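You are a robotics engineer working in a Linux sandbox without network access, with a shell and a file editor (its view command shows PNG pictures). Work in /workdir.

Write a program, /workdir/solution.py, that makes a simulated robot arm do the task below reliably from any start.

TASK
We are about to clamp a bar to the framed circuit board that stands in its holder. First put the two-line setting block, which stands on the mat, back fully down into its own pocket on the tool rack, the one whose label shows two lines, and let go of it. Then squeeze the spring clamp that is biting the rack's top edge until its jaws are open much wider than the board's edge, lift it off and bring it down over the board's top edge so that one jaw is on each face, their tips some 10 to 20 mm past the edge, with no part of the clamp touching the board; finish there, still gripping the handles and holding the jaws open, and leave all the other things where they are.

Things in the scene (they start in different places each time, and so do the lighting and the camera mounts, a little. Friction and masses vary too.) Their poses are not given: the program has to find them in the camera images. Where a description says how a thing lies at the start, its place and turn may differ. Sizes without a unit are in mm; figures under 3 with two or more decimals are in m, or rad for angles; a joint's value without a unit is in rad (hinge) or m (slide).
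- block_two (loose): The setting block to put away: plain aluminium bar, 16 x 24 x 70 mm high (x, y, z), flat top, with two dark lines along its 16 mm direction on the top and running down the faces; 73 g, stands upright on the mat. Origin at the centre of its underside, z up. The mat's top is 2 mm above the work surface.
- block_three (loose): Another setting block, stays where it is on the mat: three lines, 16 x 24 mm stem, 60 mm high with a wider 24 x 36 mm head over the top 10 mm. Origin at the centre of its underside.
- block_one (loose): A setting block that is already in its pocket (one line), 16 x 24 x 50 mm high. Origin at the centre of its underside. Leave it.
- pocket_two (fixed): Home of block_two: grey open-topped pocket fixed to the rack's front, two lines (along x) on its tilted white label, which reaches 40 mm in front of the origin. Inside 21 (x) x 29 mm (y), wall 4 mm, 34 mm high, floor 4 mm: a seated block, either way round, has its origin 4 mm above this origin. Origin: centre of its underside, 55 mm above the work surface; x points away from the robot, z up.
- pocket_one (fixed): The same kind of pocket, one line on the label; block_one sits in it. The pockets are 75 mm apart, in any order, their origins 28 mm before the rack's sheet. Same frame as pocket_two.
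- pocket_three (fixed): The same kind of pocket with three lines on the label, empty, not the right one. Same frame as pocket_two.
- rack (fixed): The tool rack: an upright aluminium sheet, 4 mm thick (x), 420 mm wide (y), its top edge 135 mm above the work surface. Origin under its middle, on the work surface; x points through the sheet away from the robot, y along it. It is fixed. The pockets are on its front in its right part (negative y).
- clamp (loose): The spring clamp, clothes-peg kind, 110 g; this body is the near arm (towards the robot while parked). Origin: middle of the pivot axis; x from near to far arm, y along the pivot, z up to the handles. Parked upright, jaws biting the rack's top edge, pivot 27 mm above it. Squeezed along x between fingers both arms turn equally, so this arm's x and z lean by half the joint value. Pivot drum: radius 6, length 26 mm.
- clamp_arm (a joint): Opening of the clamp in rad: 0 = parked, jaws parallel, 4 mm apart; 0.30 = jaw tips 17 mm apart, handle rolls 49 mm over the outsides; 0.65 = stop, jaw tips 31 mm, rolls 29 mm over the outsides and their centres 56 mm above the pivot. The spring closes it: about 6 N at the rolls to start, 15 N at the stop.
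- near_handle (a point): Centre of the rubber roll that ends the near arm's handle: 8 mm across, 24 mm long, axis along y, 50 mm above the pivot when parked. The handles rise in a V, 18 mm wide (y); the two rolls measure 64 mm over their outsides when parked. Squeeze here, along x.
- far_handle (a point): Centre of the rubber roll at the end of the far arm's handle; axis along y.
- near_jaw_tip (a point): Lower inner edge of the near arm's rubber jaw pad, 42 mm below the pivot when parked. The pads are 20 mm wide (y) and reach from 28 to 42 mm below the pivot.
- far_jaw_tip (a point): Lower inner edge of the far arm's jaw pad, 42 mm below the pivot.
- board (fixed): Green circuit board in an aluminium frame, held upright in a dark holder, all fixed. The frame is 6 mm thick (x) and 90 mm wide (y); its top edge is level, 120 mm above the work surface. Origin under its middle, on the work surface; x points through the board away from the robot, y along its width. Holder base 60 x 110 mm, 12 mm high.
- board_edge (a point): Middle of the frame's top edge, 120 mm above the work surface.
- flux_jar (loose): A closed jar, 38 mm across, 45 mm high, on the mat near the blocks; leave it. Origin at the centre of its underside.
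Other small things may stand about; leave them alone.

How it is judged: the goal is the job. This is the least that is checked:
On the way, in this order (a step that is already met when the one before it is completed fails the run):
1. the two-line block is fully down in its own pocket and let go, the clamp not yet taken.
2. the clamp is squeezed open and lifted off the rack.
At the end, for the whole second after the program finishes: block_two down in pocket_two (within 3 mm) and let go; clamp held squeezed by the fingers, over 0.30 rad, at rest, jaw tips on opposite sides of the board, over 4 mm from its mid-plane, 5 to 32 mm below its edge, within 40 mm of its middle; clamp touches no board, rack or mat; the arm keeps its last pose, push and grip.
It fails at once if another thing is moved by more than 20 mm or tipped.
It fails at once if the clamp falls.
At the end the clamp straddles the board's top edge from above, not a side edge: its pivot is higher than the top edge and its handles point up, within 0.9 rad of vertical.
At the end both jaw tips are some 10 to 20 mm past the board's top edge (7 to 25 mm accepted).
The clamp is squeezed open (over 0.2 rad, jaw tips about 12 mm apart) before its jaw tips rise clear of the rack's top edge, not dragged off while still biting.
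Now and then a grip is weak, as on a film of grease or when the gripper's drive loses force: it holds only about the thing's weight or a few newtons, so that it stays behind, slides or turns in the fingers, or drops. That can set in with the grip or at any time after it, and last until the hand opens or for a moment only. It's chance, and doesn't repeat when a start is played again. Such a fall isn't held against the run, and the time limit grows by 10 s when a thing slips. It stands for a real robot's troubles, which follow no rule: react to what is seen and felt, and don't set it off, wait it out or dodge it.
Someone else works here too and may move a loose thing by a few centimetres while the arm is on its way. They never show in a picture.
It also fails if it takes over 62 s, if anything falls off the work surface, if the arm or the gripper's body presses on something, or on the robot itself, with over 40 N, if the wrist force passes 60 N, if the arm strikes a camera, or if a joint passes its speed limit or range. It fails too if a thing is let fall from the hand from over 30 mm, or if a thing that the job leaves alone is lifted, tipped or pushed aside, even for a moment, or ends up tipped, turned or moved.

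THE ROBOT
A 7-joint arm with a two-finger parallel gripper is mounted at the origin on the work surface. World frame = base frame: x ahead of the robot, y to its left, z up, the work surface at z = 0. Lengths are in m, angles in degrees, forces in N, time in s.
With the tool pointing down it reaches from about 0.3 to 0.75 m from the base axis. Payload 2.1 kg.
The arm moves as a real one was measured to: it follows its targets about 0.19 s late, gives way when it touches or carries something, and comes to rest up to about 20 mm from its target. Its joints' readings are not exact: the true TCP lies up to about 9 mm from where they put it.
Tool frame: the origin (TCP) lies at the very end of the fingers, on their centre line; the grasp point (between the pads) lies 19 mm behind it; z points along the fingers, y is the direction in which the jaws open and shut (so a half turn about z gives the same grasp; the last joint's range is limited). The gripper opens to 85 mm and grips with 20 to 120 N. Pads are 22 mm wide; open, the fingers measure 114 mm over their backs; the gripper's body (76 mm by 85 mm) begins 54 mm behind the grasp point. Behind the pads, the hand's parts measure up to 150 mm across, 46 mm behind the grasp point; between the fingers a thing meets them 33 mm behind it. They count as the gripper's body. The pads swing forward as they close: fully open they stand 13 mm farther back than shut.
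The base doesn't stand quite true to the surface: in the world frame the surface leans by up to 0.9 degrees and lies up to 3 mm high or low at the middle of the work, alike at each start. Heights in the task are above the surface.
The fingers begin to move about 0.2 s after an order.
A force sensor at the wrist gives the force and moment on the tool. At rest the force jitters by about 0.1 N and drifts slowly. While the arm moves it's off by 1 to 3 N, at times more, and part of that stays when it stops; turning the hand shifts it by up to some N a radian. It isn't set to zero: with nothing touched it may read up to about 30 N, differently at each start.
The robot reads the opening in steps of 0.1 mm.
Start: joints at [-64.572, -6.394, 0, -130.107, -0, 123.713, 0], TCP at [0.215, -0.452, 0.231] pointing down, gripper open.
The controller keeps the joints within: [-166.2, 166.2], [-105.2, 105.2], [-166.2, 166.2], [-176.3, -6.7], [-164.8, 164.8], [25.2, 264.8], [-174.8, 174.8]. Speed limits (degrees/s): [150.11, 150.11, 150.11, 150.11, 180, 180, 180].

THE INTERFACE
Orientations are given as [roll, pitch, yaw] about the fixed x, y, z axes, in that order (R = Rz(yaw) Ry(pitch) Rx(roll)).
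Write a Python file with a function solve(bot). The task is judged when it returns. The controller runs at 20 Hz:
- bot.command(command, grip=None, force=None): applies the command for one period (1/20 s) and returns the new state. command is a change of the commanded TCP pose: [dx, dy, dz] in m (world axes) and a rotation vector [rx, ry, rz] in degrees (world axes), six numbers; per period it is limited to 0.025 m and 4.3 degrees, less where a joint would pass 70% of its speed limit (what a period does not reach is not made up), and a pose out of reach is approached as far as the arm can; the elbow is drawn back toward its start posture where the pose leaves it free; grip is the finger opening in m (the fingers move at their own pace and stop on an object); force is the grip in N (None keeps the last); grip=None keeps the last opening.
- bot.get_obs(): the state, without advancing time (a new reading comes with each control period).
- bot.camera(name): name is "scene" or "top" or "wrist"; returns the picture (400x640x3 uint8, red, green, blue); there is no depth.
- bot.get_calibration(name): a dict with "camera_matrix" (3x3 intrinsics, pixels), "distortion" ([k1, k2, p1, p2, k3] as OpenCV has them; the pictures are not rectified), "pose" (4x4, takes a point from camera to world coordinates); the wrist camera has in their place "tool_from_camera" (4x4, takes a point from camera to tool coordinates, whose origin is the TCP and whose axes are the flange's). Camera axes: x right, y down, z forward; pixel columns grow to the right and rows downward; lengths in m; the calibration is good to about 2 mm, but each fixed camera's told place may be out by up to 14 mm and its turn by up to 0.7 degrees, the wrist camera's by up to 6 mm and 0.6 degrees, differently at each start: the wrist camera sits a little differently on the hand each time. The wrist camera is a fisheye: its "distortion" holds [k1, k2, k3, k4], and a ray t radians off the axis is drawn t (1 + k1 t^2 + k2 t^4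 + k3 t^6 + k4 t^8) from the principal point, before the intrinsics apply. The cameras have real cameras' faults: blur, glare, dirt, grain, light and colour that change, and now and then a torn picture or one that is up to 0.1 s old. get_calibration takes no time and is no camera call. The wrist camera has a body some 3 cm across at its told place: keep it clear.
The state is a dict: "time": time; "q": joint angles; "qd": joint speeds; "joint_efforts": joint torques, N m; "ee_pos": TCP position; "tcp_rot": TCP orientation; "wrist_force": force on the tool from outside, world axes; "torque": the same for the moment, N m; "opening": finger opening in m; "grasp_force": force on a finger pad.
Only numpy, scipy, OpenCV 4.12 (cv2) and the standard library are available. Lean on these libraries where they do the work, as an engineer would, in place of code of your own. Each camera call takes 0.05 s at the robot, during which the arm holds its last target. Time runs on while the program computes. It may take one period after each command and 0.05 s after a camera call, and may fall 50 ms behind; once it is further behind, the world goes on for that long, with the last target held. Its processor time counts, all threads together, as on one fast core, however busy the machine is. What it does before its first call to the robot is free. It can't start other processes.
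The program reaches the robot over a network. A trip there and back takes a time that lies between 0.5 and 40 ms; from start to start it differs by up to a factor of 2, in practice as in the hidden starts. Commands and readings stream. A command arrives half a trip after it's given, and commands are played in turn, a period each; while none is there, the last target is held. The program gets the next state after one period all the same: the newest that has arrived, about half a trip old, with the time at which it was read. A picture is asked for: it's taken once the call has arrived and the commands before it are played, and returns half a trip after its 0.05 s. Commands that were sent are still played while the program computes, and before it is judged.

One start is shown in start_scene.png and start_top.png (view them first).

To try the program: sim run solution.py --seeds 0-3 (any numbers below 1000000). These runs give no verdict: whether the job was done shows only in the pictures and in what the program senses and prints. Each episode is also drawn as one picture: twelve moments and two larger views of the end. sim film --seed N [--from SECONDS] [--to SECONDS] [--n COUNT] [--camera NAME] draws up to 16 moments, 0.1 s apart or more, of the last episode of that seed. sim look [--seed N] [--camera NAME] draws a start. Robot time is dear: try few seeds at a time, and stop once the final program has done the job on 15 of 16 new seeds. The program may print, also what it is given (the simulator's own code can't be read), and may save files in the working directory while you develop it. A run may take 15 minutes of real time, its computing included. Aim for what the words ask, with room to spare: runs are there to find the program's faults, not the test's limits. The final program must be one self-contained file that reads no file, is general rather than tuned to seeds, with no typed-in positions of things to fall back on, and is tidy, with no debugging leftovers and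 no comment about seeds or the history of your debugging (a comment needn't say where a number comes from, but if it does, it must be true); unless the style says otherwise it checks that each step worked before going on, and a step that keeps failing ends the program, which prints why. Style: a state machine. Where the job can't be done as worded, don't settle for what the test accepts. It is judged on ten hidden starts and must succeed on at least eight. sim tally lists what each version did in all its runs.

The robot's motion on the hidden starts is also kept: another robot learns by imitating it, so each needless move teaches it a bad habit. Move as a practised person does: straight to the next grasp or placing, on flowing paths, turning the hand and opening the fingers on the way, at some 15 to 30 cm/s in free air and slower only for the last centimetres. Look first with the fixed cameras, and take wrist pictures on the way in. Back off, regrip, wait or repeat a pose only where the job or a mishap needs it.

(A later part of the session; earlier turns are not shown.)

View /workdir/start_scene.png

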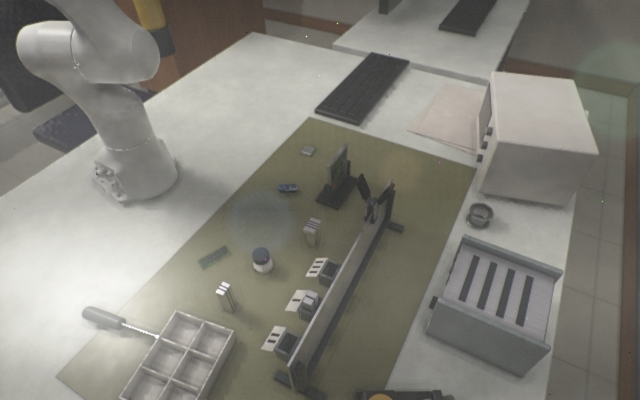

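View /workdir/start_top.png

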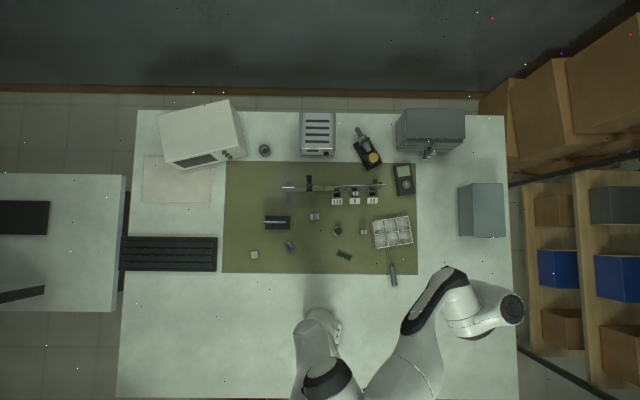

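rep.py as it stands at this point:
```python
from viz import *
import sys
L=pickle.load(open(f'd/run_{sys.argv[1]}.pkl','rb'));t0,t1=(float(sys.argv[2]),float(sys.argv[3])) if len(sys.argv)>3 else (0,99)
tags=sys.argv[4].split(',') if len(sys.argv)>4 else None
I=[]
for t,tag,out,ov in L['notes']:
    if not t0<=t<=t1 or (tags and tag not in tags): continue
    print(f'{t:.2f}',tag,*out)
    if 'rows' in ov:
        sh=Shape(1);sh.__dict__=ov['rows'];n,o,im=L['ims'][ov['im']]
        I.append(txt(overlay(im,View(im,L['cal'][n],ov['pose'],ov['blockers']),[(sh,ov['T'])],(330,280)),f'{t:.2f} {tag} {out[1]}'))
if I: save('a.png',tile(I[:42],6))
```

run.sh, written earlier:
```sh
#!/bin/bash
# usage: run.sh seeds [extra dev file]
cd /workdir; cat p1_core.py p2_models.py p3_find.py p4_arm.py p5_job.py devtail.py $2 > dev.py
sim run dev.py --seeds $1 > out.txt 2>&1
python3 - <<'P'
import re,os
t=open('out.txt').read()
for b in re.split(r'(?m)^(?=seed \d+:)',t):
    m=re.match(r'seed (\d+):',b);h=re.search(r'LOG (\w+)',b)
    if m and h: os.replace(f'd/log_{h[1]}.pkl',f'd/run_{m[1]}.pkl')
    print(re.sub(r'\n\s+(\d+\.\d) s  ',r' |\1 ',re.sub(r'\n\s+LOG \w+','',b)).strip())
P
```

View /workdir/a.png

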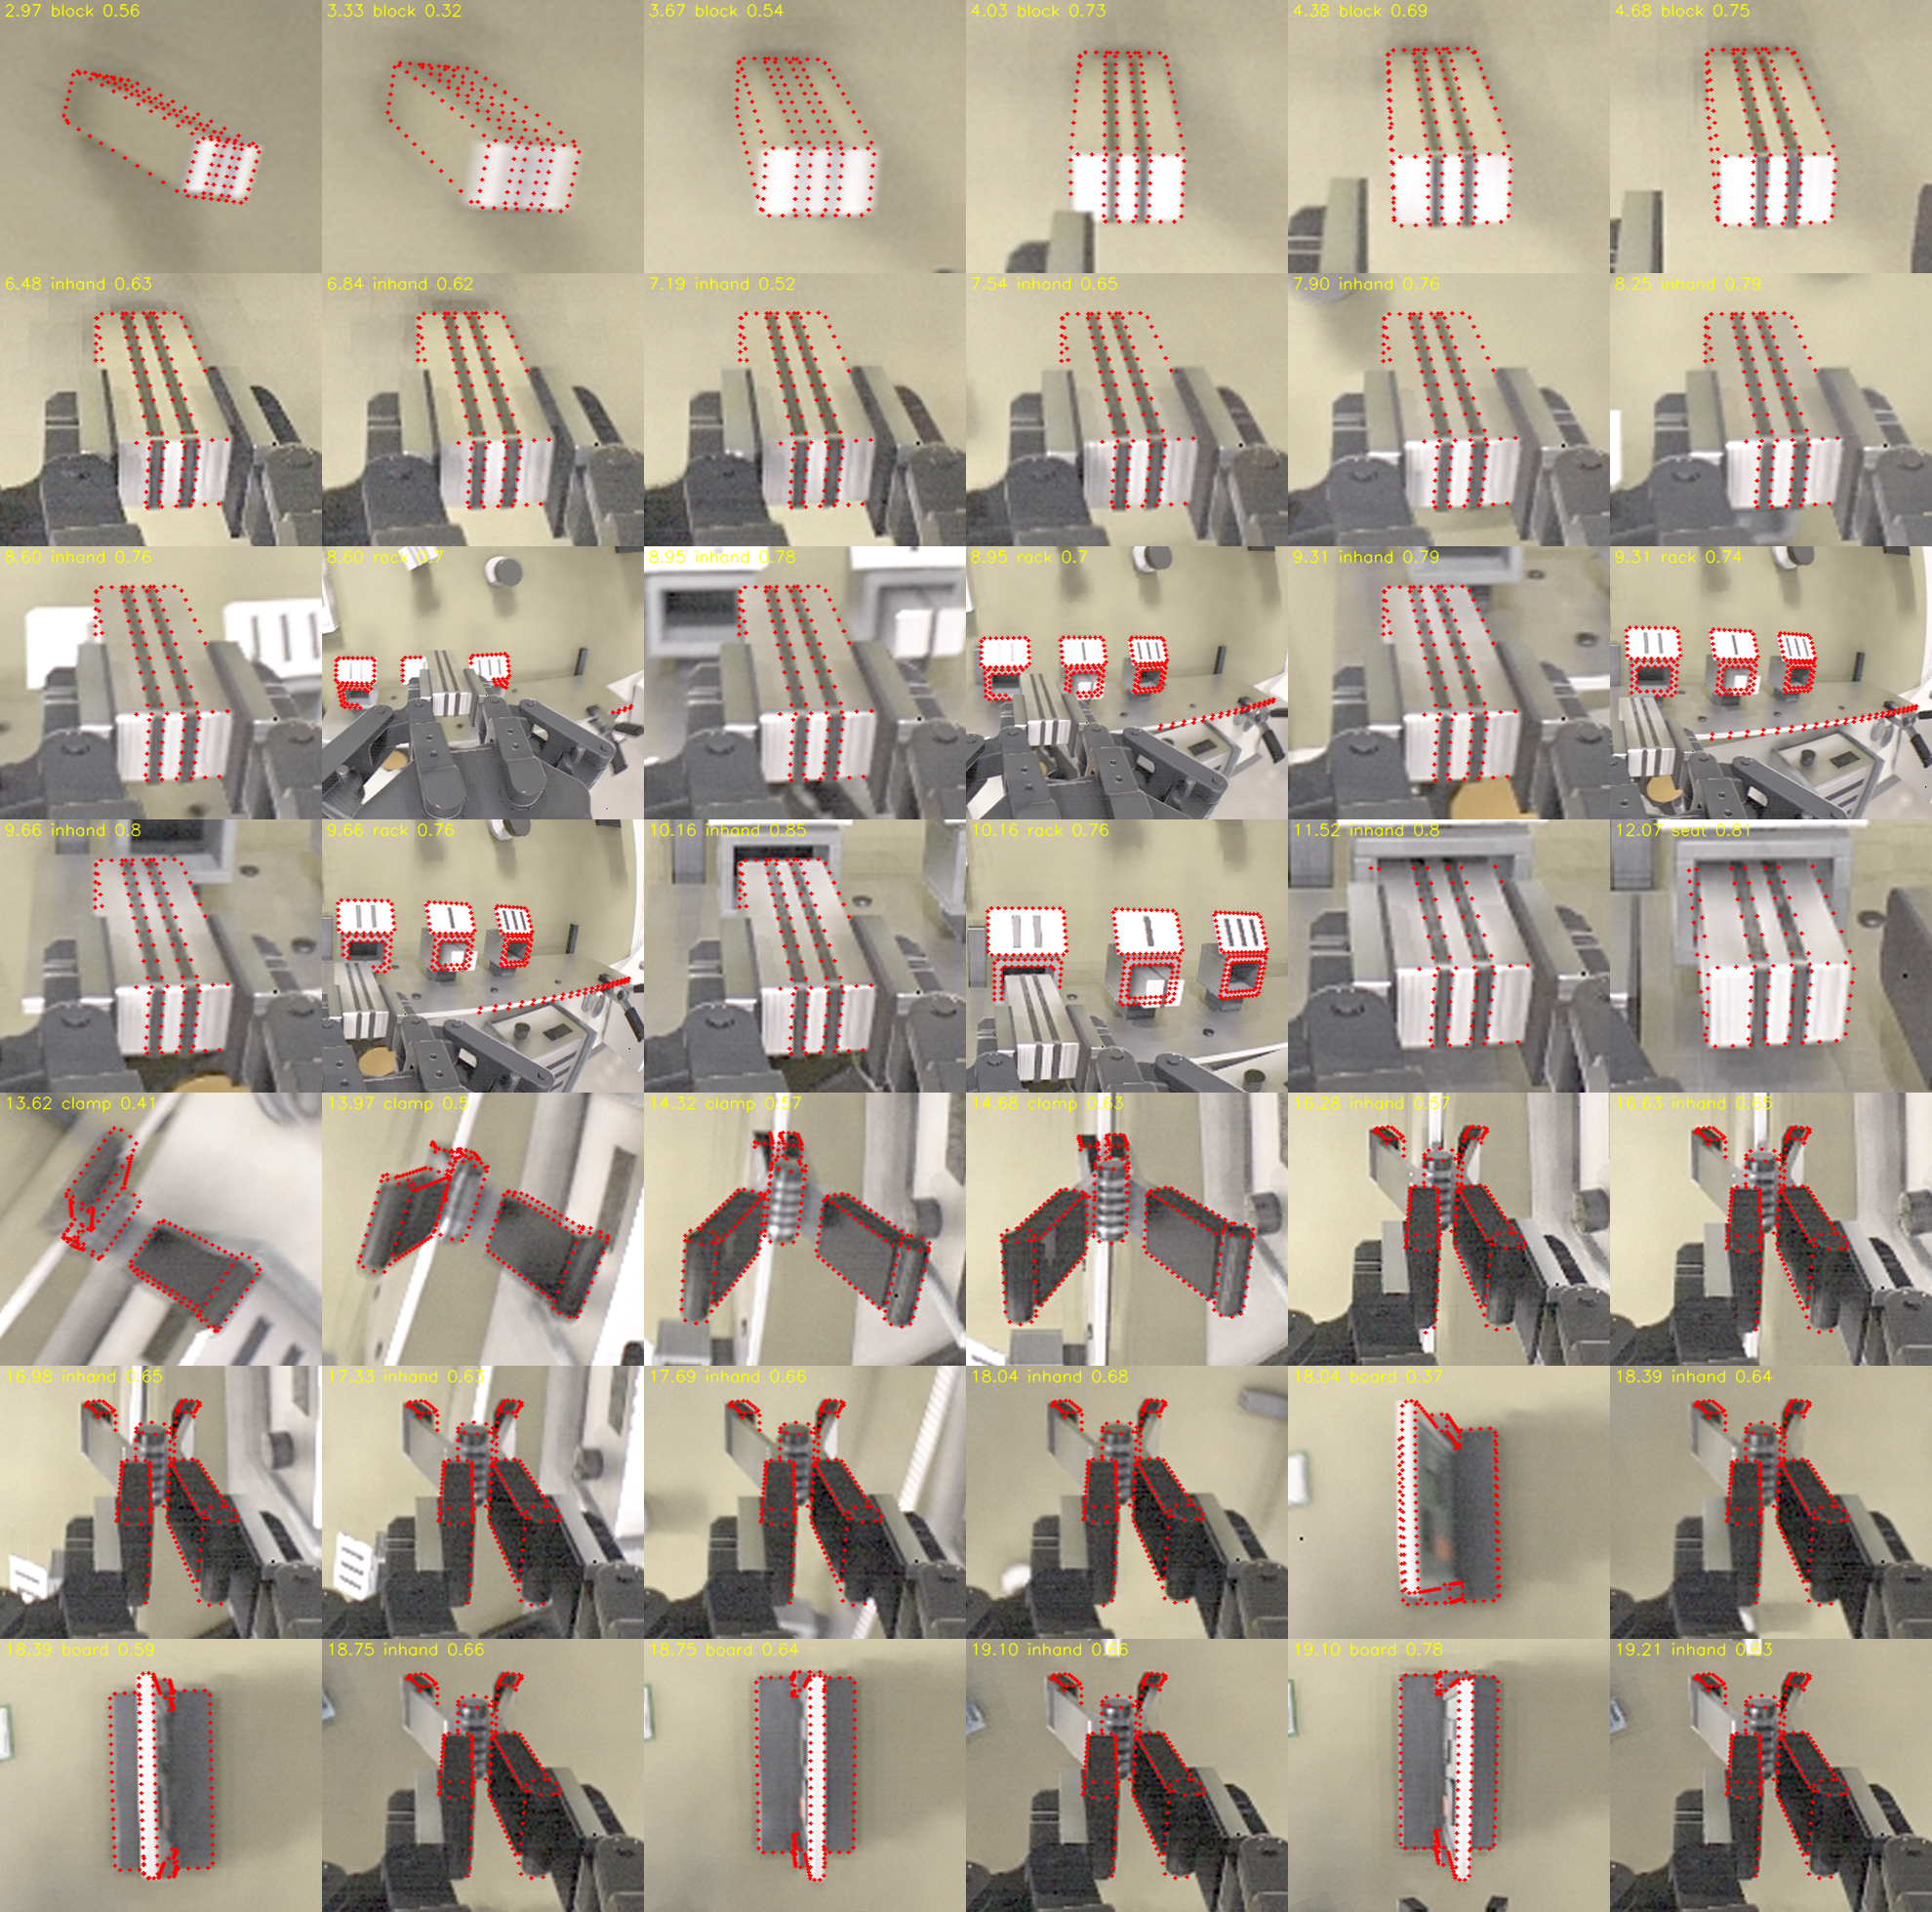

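```bash
cd /workdir; ./run.sh 4-15 touch.py | grep -v drawn; for s in $(seq 0 15); do echo == $s; python3 rep.py $s 0 99 pre,end,seat,rel | cut -c1-100; done
```

```text

seed 4: ran (9.67 s, 0.78 s of it while the program computed)
  peaks (forces smoothed over 0.04 s; joint_speed as a share of its limit): {'wrist_N': 4.87, 'joint_speed': 0.24}
  printed: |0.0 survey |0.0 reach_block |5.0 grip_block |6.8 carry_block |7.4 search_block
    Stopped: block lost
seed 5: ran (21.48 s, 1.12 s of it while the program computed)
  peaks (forces smoothed over 0.04 s; joint_speed as a share of its limit): {'wrist_N': 6.04, 'joint_speed': 0.56}
  printed: |0.0 survey |0.0 reach_block |4.5 grip_block |5.9 carry_block |8.4 insert_block |10.7 leave_block |10.8 reach_clamp |13.2 grip_clamp |14.8 carry_clamp |17.2 straddle_board |18.5 check_clamp
    TRUE DEPTH 19.6 est 15.4
seed 6: ran (21.18 s, 1.6 s of it while the program computed)
  peaks (forces smoothed over 0.04 s; joint_speed as a share of its limit): {'wrist_N': 8.77, 'joint_speed': 0.5}
  printed: |0.0 survey |0.0 reach_block |4.4 grip_block |5.8 carry_block |8.2 insert_block |10.3 leave_block |10.3 reach_clamp |12.8 grip_clamp |14.4 carry_clamp |16.8 straddle_board |18.1 check_clamp
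    TRUE DEPTH 18.9 est 15.6
seed 7: ran (21.46 s, 1.55 s of it while the program computed)
  peaks (forces smoothed over 0.04 s; joint_speed as a share of its limit): {'wrist_N': 7.07, 'joint_speed': 0.56}
  printed: |0.0 survey |0.0 reach_block |4.5 grip_block |5.9 carry_block |8.3 insert_block |10.5 leave_block |10.6 reach_clamp |13.0 grip_clamp |14.6 carry_clamp |16.7 straddle_board |18.2 check_clamp
    TRUE DEPTH 17.7 est 16.0
seed 8: ran (21.59 s, 1.52 s of it while the program computed)
  peaks (forces smoothed over 0.04 s; joint_speed as a share of its limit): {'wrist_N': 7.23, 'joint_speed': 0.56}; upsets: ['block_two was moved 16 mm at 2.6 s']
  printed: |0.0 survey |0.0 reach_block |4.3 grip_block |5.7 carry_block |8.2 insert_block |10.6 leave_block |10.7 reach_clamp |13.3 grip_clamp |14.9 carry_clamp |17.2 straddle_board |18.5 check_clamp
    TRUE DEPTH 19.2 est 15.9
seed 9: ran (21.57 s, 1.39 s of it while the program computed)
  peaks (forces smoothed over 0.04 s; joint_speed as a share of its limit): {'wrist_N': 8.27, 'joint_speed': 0.54}; upsets: ['block_two was moved 22 mm at 2.5 s']
  printed: |0.0 survey |0.0 reach_block |3.9 grip_block |5.6 carry_block |8.0 insert_block |10.6 leave_block |10.7 reach_clamp |13.2 grip_clamp |14.8 carry_clamp |16.9 straddle_board |18.4 check_clamp
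    TRUE DEPTH 18.2 est 14.9
seed 10: ran (21.45 s, 1.17 s of it while the program computed)
  peaks (forces smoothed over 0.04 s; joint_speed as a share of its limit): {'wrist_N': 6.48, 'joint_speed': 0.51}
  printed: |0.0 survey |0.0 reach_block |3.8 grip_block |5.2 carry_block |7.7 insert_block |10.3 leave_block |10.3 reach_clamp |12.7 grip_clamp |14.3 carry_clamp |16.8 straddle_board |18.2 check_clamp
    TRUE DEPTH 16.7 est 15.2
seed 11: ran (21.73 s, 1.13 s of it while the program computed)
  peaks (forces smoothed over 0.04 s; joint_speed as a share of its limit): {'wrist_N': 7.71, 'joint_speed': 0.56}
  printed: |0.0 survey |0.0 reach_block |4.1 grip_block |5.5 carry_block |8.3 insert_block |10.6 leave_block |10.6 reach_clamp |13.2 grip_clamp |14.8 carry_clamp |16.9 straddle_board |18.4 check_clamp
    TRUE DEPTH 15.2 est 15.0
seed 12: ran (21.2 s, 1.38 s of it while the program computed)
  peaks (forces smoothed over 0.04 s; joint_speed as a share of its limit): {'wrist_N': 7.63, 'joint_speed': 0.51}
  printed: |0.0 survey |0.0 reach_block |4.3 grip_block |5.7 carry_block |7.8 insert_block |10.4 leave_block |10.5 reach_clamp |12.8 grip_clamp |14.5 carry_clamp |16.6 straddle_board |18.1 check_clamp
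    TRUE DEPTH 19.4 est 15.5
seed 13: ran (21.7 s, 1.43 s of it while the program computed)
  peaks (forces smoothed over 0.04 s; joint_speed as a share of its limit): {'wrist_N': 8.29, 'joint_speed': 0.54}; upsets: ['block_two was moved 32 mm at 2.7 s']
  printed: |0.0 survey |0.0 reach_block |4.2 grip_block |5.9 carry_block |8.3 insert_block |10.6 leave_block |10.6 reach_clamp |13.1 grip_clamp |14.7 carry_clamp |17.1 straddle_board |18.8 check_clamp
    TRUE DEPTH 17.3 est 15.4
seed 14: ran (24.49 s, 1.27 s of it while the program computed)
  peaks (forces smoothed over 0.04 s; joint_speed as a share of its limit): {'wrist_N': 8.77, 'joint_speed': 0.49}
  printed: |0.0 survey |0.0 reach_block |4.3 grip_block |5.7 carry_block |7.8 insert_block |10.5 leave_block |10.5 reach_clamp |12.9 grip_clamp |15.2 reach_clamp |16.1 grip_clamp |17.6 carry_clamp |19.7 straddle_board |21.3 check_clamp
    TRUE DEPTH 17.6 est 15.8
seed 15: ran (24.43 s, 1.4 s of it while the program computed)
  peaks (forces smoothed over 0.04 s; joint_speed as a share of its limit): {'wrist_N': 6.44, 'joint_speed': 0.56}
  printed: |0.0 survey |0.0 reach_block |3.4 grip_block |4.8 carry_block |7.3 insert_block |9.9 leave_block |10.0 reach_clamp |13.0 grip_clamp |15.4 reach_clamp |16.3 grip_clamp |17.9 carry_clamp |19.9 straddle_board |21.5 check_clamp
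    TRUE DEPTH 21.1 est 16.0
12 run
== 0
10.26 pre [-1.63 -0.3  44.7   0.14  0.52  0.14]
11.52 end [-0.26  0.07  2.6   0.01  0.53  0.03] True
12.07 seat [-0.89 -0.82 -0.3  -0.16 -0.1   0.57] 0.81
20.78 rel [ -0.37   1.03 143.88   0.03   0.14   0.07] [  3.24   6.57 -11.66]
== 1
9.22 pre [ 0.34 -0.58 42.83 -0.22 -0.29 -0.01]
10.68 end [ 2.03 -0.05 -1.19 -0.01  0.02 -0.04] False
11.22 seat [-1.87 -0.84 -0.8  -0.12 -0.02 -0.15] 0.75
19.38 rel [ -0.51   1.1  143.1    0.09   0.2    0.12] [ 1.31 -5.98 -4.13]
== 2
9.31 pre [-0.19 -0.31 43.82  0.08  0.15  0.12]
10.57 end [-0.27 -0.34  2.46 -0.13  0.39  0.04] True
11.12 seat [-0.01 -0.2  -0.89 -0.29 -0.02 -0.04] 0.83
19.55 rel [  0.27   1.42 144.79   0.02  -0.04   0.07] [ -0.49  -2.31 -10.6 ]
== 3
9.72 pre [ 0.1   0.88 44.72  0.13 -0.26  0.06]
10.88 end [-0.56 -0.41  3.16  0.    0.65  0.03] True
11.43 seat [ 0.68 -0.67 -0.61  0.1   0.04 -1.3 ] 0.84
19.43 rel [  0.05   0.68 143.03   0.05   0.21   0.06] [ 3.04 -0.18 -0.94]
== 4
== 5
8.81 pre [-0.76  0.62 44.64  0.09  0.22  0.06]
10.22 end [-0.71  0.12  0.4  -0.06  1.05  0.07] False
10.77 seat [-1.11 -0.45 -1.21 -0.15 -0.06 -0.08] 0.69
18.68 rel [  0.33   0.69 143.55   0.09   0.11  -0.03] [ 1.45 -7.54 -2.64]
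== 6
8.53 pre [-0.99 -1.09 43.64  0.03  0.24  0.05]
9.78 end [0.71 0.06 2.09 0.06 0.33 0.02] True
10.32 seat [ 0.69 -0.05 -0.96  0.09 -0.1   0.12] 0.74
18.32 rel [ -0.04   0.76 143.38   0.34   0.16   0.06] [-3.48  8.62  0.07]
== 7
8.72 pre [ 0.01  0.19 44.59  0.06 -0.06  0.06]
10.02 end [ 1.23 -0.05  1.08  0.01 -0.32  0.05] True
10.57 seat [-0.34 -0.73 -0.74 -0.32 -0.12 -0.67] 0.86
18.50 rel [ -0.57   0.7  142.99  -0.02   0.24   0.08] [ 1.93 -6.04 -0.31]
== 8
8.92 pre [-0.28 -1.05 44.79 -0.22  0.21 -0.01]
10.12 end [ 0.58 -0.32  1.46 -0.11 -0.16 -0.02] True
10.68 seat [-0.56 -0.38 -0.54 -0.22 -0.23 -0.56] 0.86
18.83 rel [ -0.07   0.69 143.08  -0.01   0.14   0.05] [-0.08  0.82  4.32]
== 9
8.86 pre [-0.93 -0.6  43.84 -0.2  -0.12 -0.03]
10.11 end [ 0.98 -0.37  2.49 -0.13 -0.29 -0.06] True
10.67 seat [ 0.38 -0.26 -0.85  0.08 -0.04 -0.01] 0.82
18.72 rel [  0.07   1.42 144.11  -0.02   0.07   0.06] [-3.38 -2.36 -5.95]
== 10
8.44 pre [ 0.77 -0.85 43.57  0.07  0.31  0.14]
9.79 end [ 0.88 -0.2   1.79 -0.05 -0.33  0.05] True
10.35 seat [-0.97 -0.95 -0.75 -0.05 -0.13 -0.51] 0.85
18.49 rel [ -0.26   1.15 143.79  -0.04   0.15   0.06] [ 2.18 10.97  5.32]
== 11
8.79 pre [-0.35  1.02 44.16  0.17  0.12  0.14]
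10.05 end [ 0.43 -0.28  2.22 -0.07 -0.03 -0.01] True
10.60 seat [-0.27  0.06 -0.2  -0.1  -0.06 -0.21] 0.75
18.68 rel [ -0.21   0.21 144.02  -0.07   0.11   0.05] [-5.    3.42 -4.85]
== 12
8.65 pre [-0.71 -1.37 44.12 -0.33  0.4  -0.01]
9.91 end [ 1.72  0.04  1.88  0.06 -0.31 -0.13] True
10.46 seat [ 1.32 -0.49 -1.13  0.13 -0.01 -0.51] 0.86
18.34 rel [ -0.84   0.86 143.49  -0.19   0.19   0.08] [ 2.44  8.79 -3.05]
== 13
8.82 pre [ 0.28 -0.49 43.34  0.18  0.35  0.17]
10.07 end [ 1.06  0.28  1.39  0.08 -0.29  0.07] True
10.62 seat [-0.16 -0.03 -1.03 -0.08 -0.05  0.08] 0.89
19.04 rel [ -1.03   0.99 143.61  -0.14   0.12   0.09] [-1.3  14.81  2.96]
== 14
8.82 pre [-0.59 -1.1  43.39 -0.32  0.31  0.09]
9.97 end [ 1.42 -0.17  2.5   0.03 -0.13 -0.14] True
10.53 seat [ 0.39 -1.09 -1.01  0.04 -0.06  0.84] 0.8
21.48 rel [ -0.7    0.03 143.23  -0.14   0.23   0.07] [ 4.08  3.15 -3.03]
== 15
8.15 pre [ 1.   -1.   44.12 -0.08 -0.01 -0.09]
9.45 end [-0.09  0.41  1.34  0.08  0.26 -0.01] True
10.00 seat [ 0.32  0.46 -1.47 -0.24  0.14 -0.12] 0.82
21.73 rel [ -0.38   0.35 142.96   0.01   0.21   0.01] [-1.31 -1.19  1.8 ]
```

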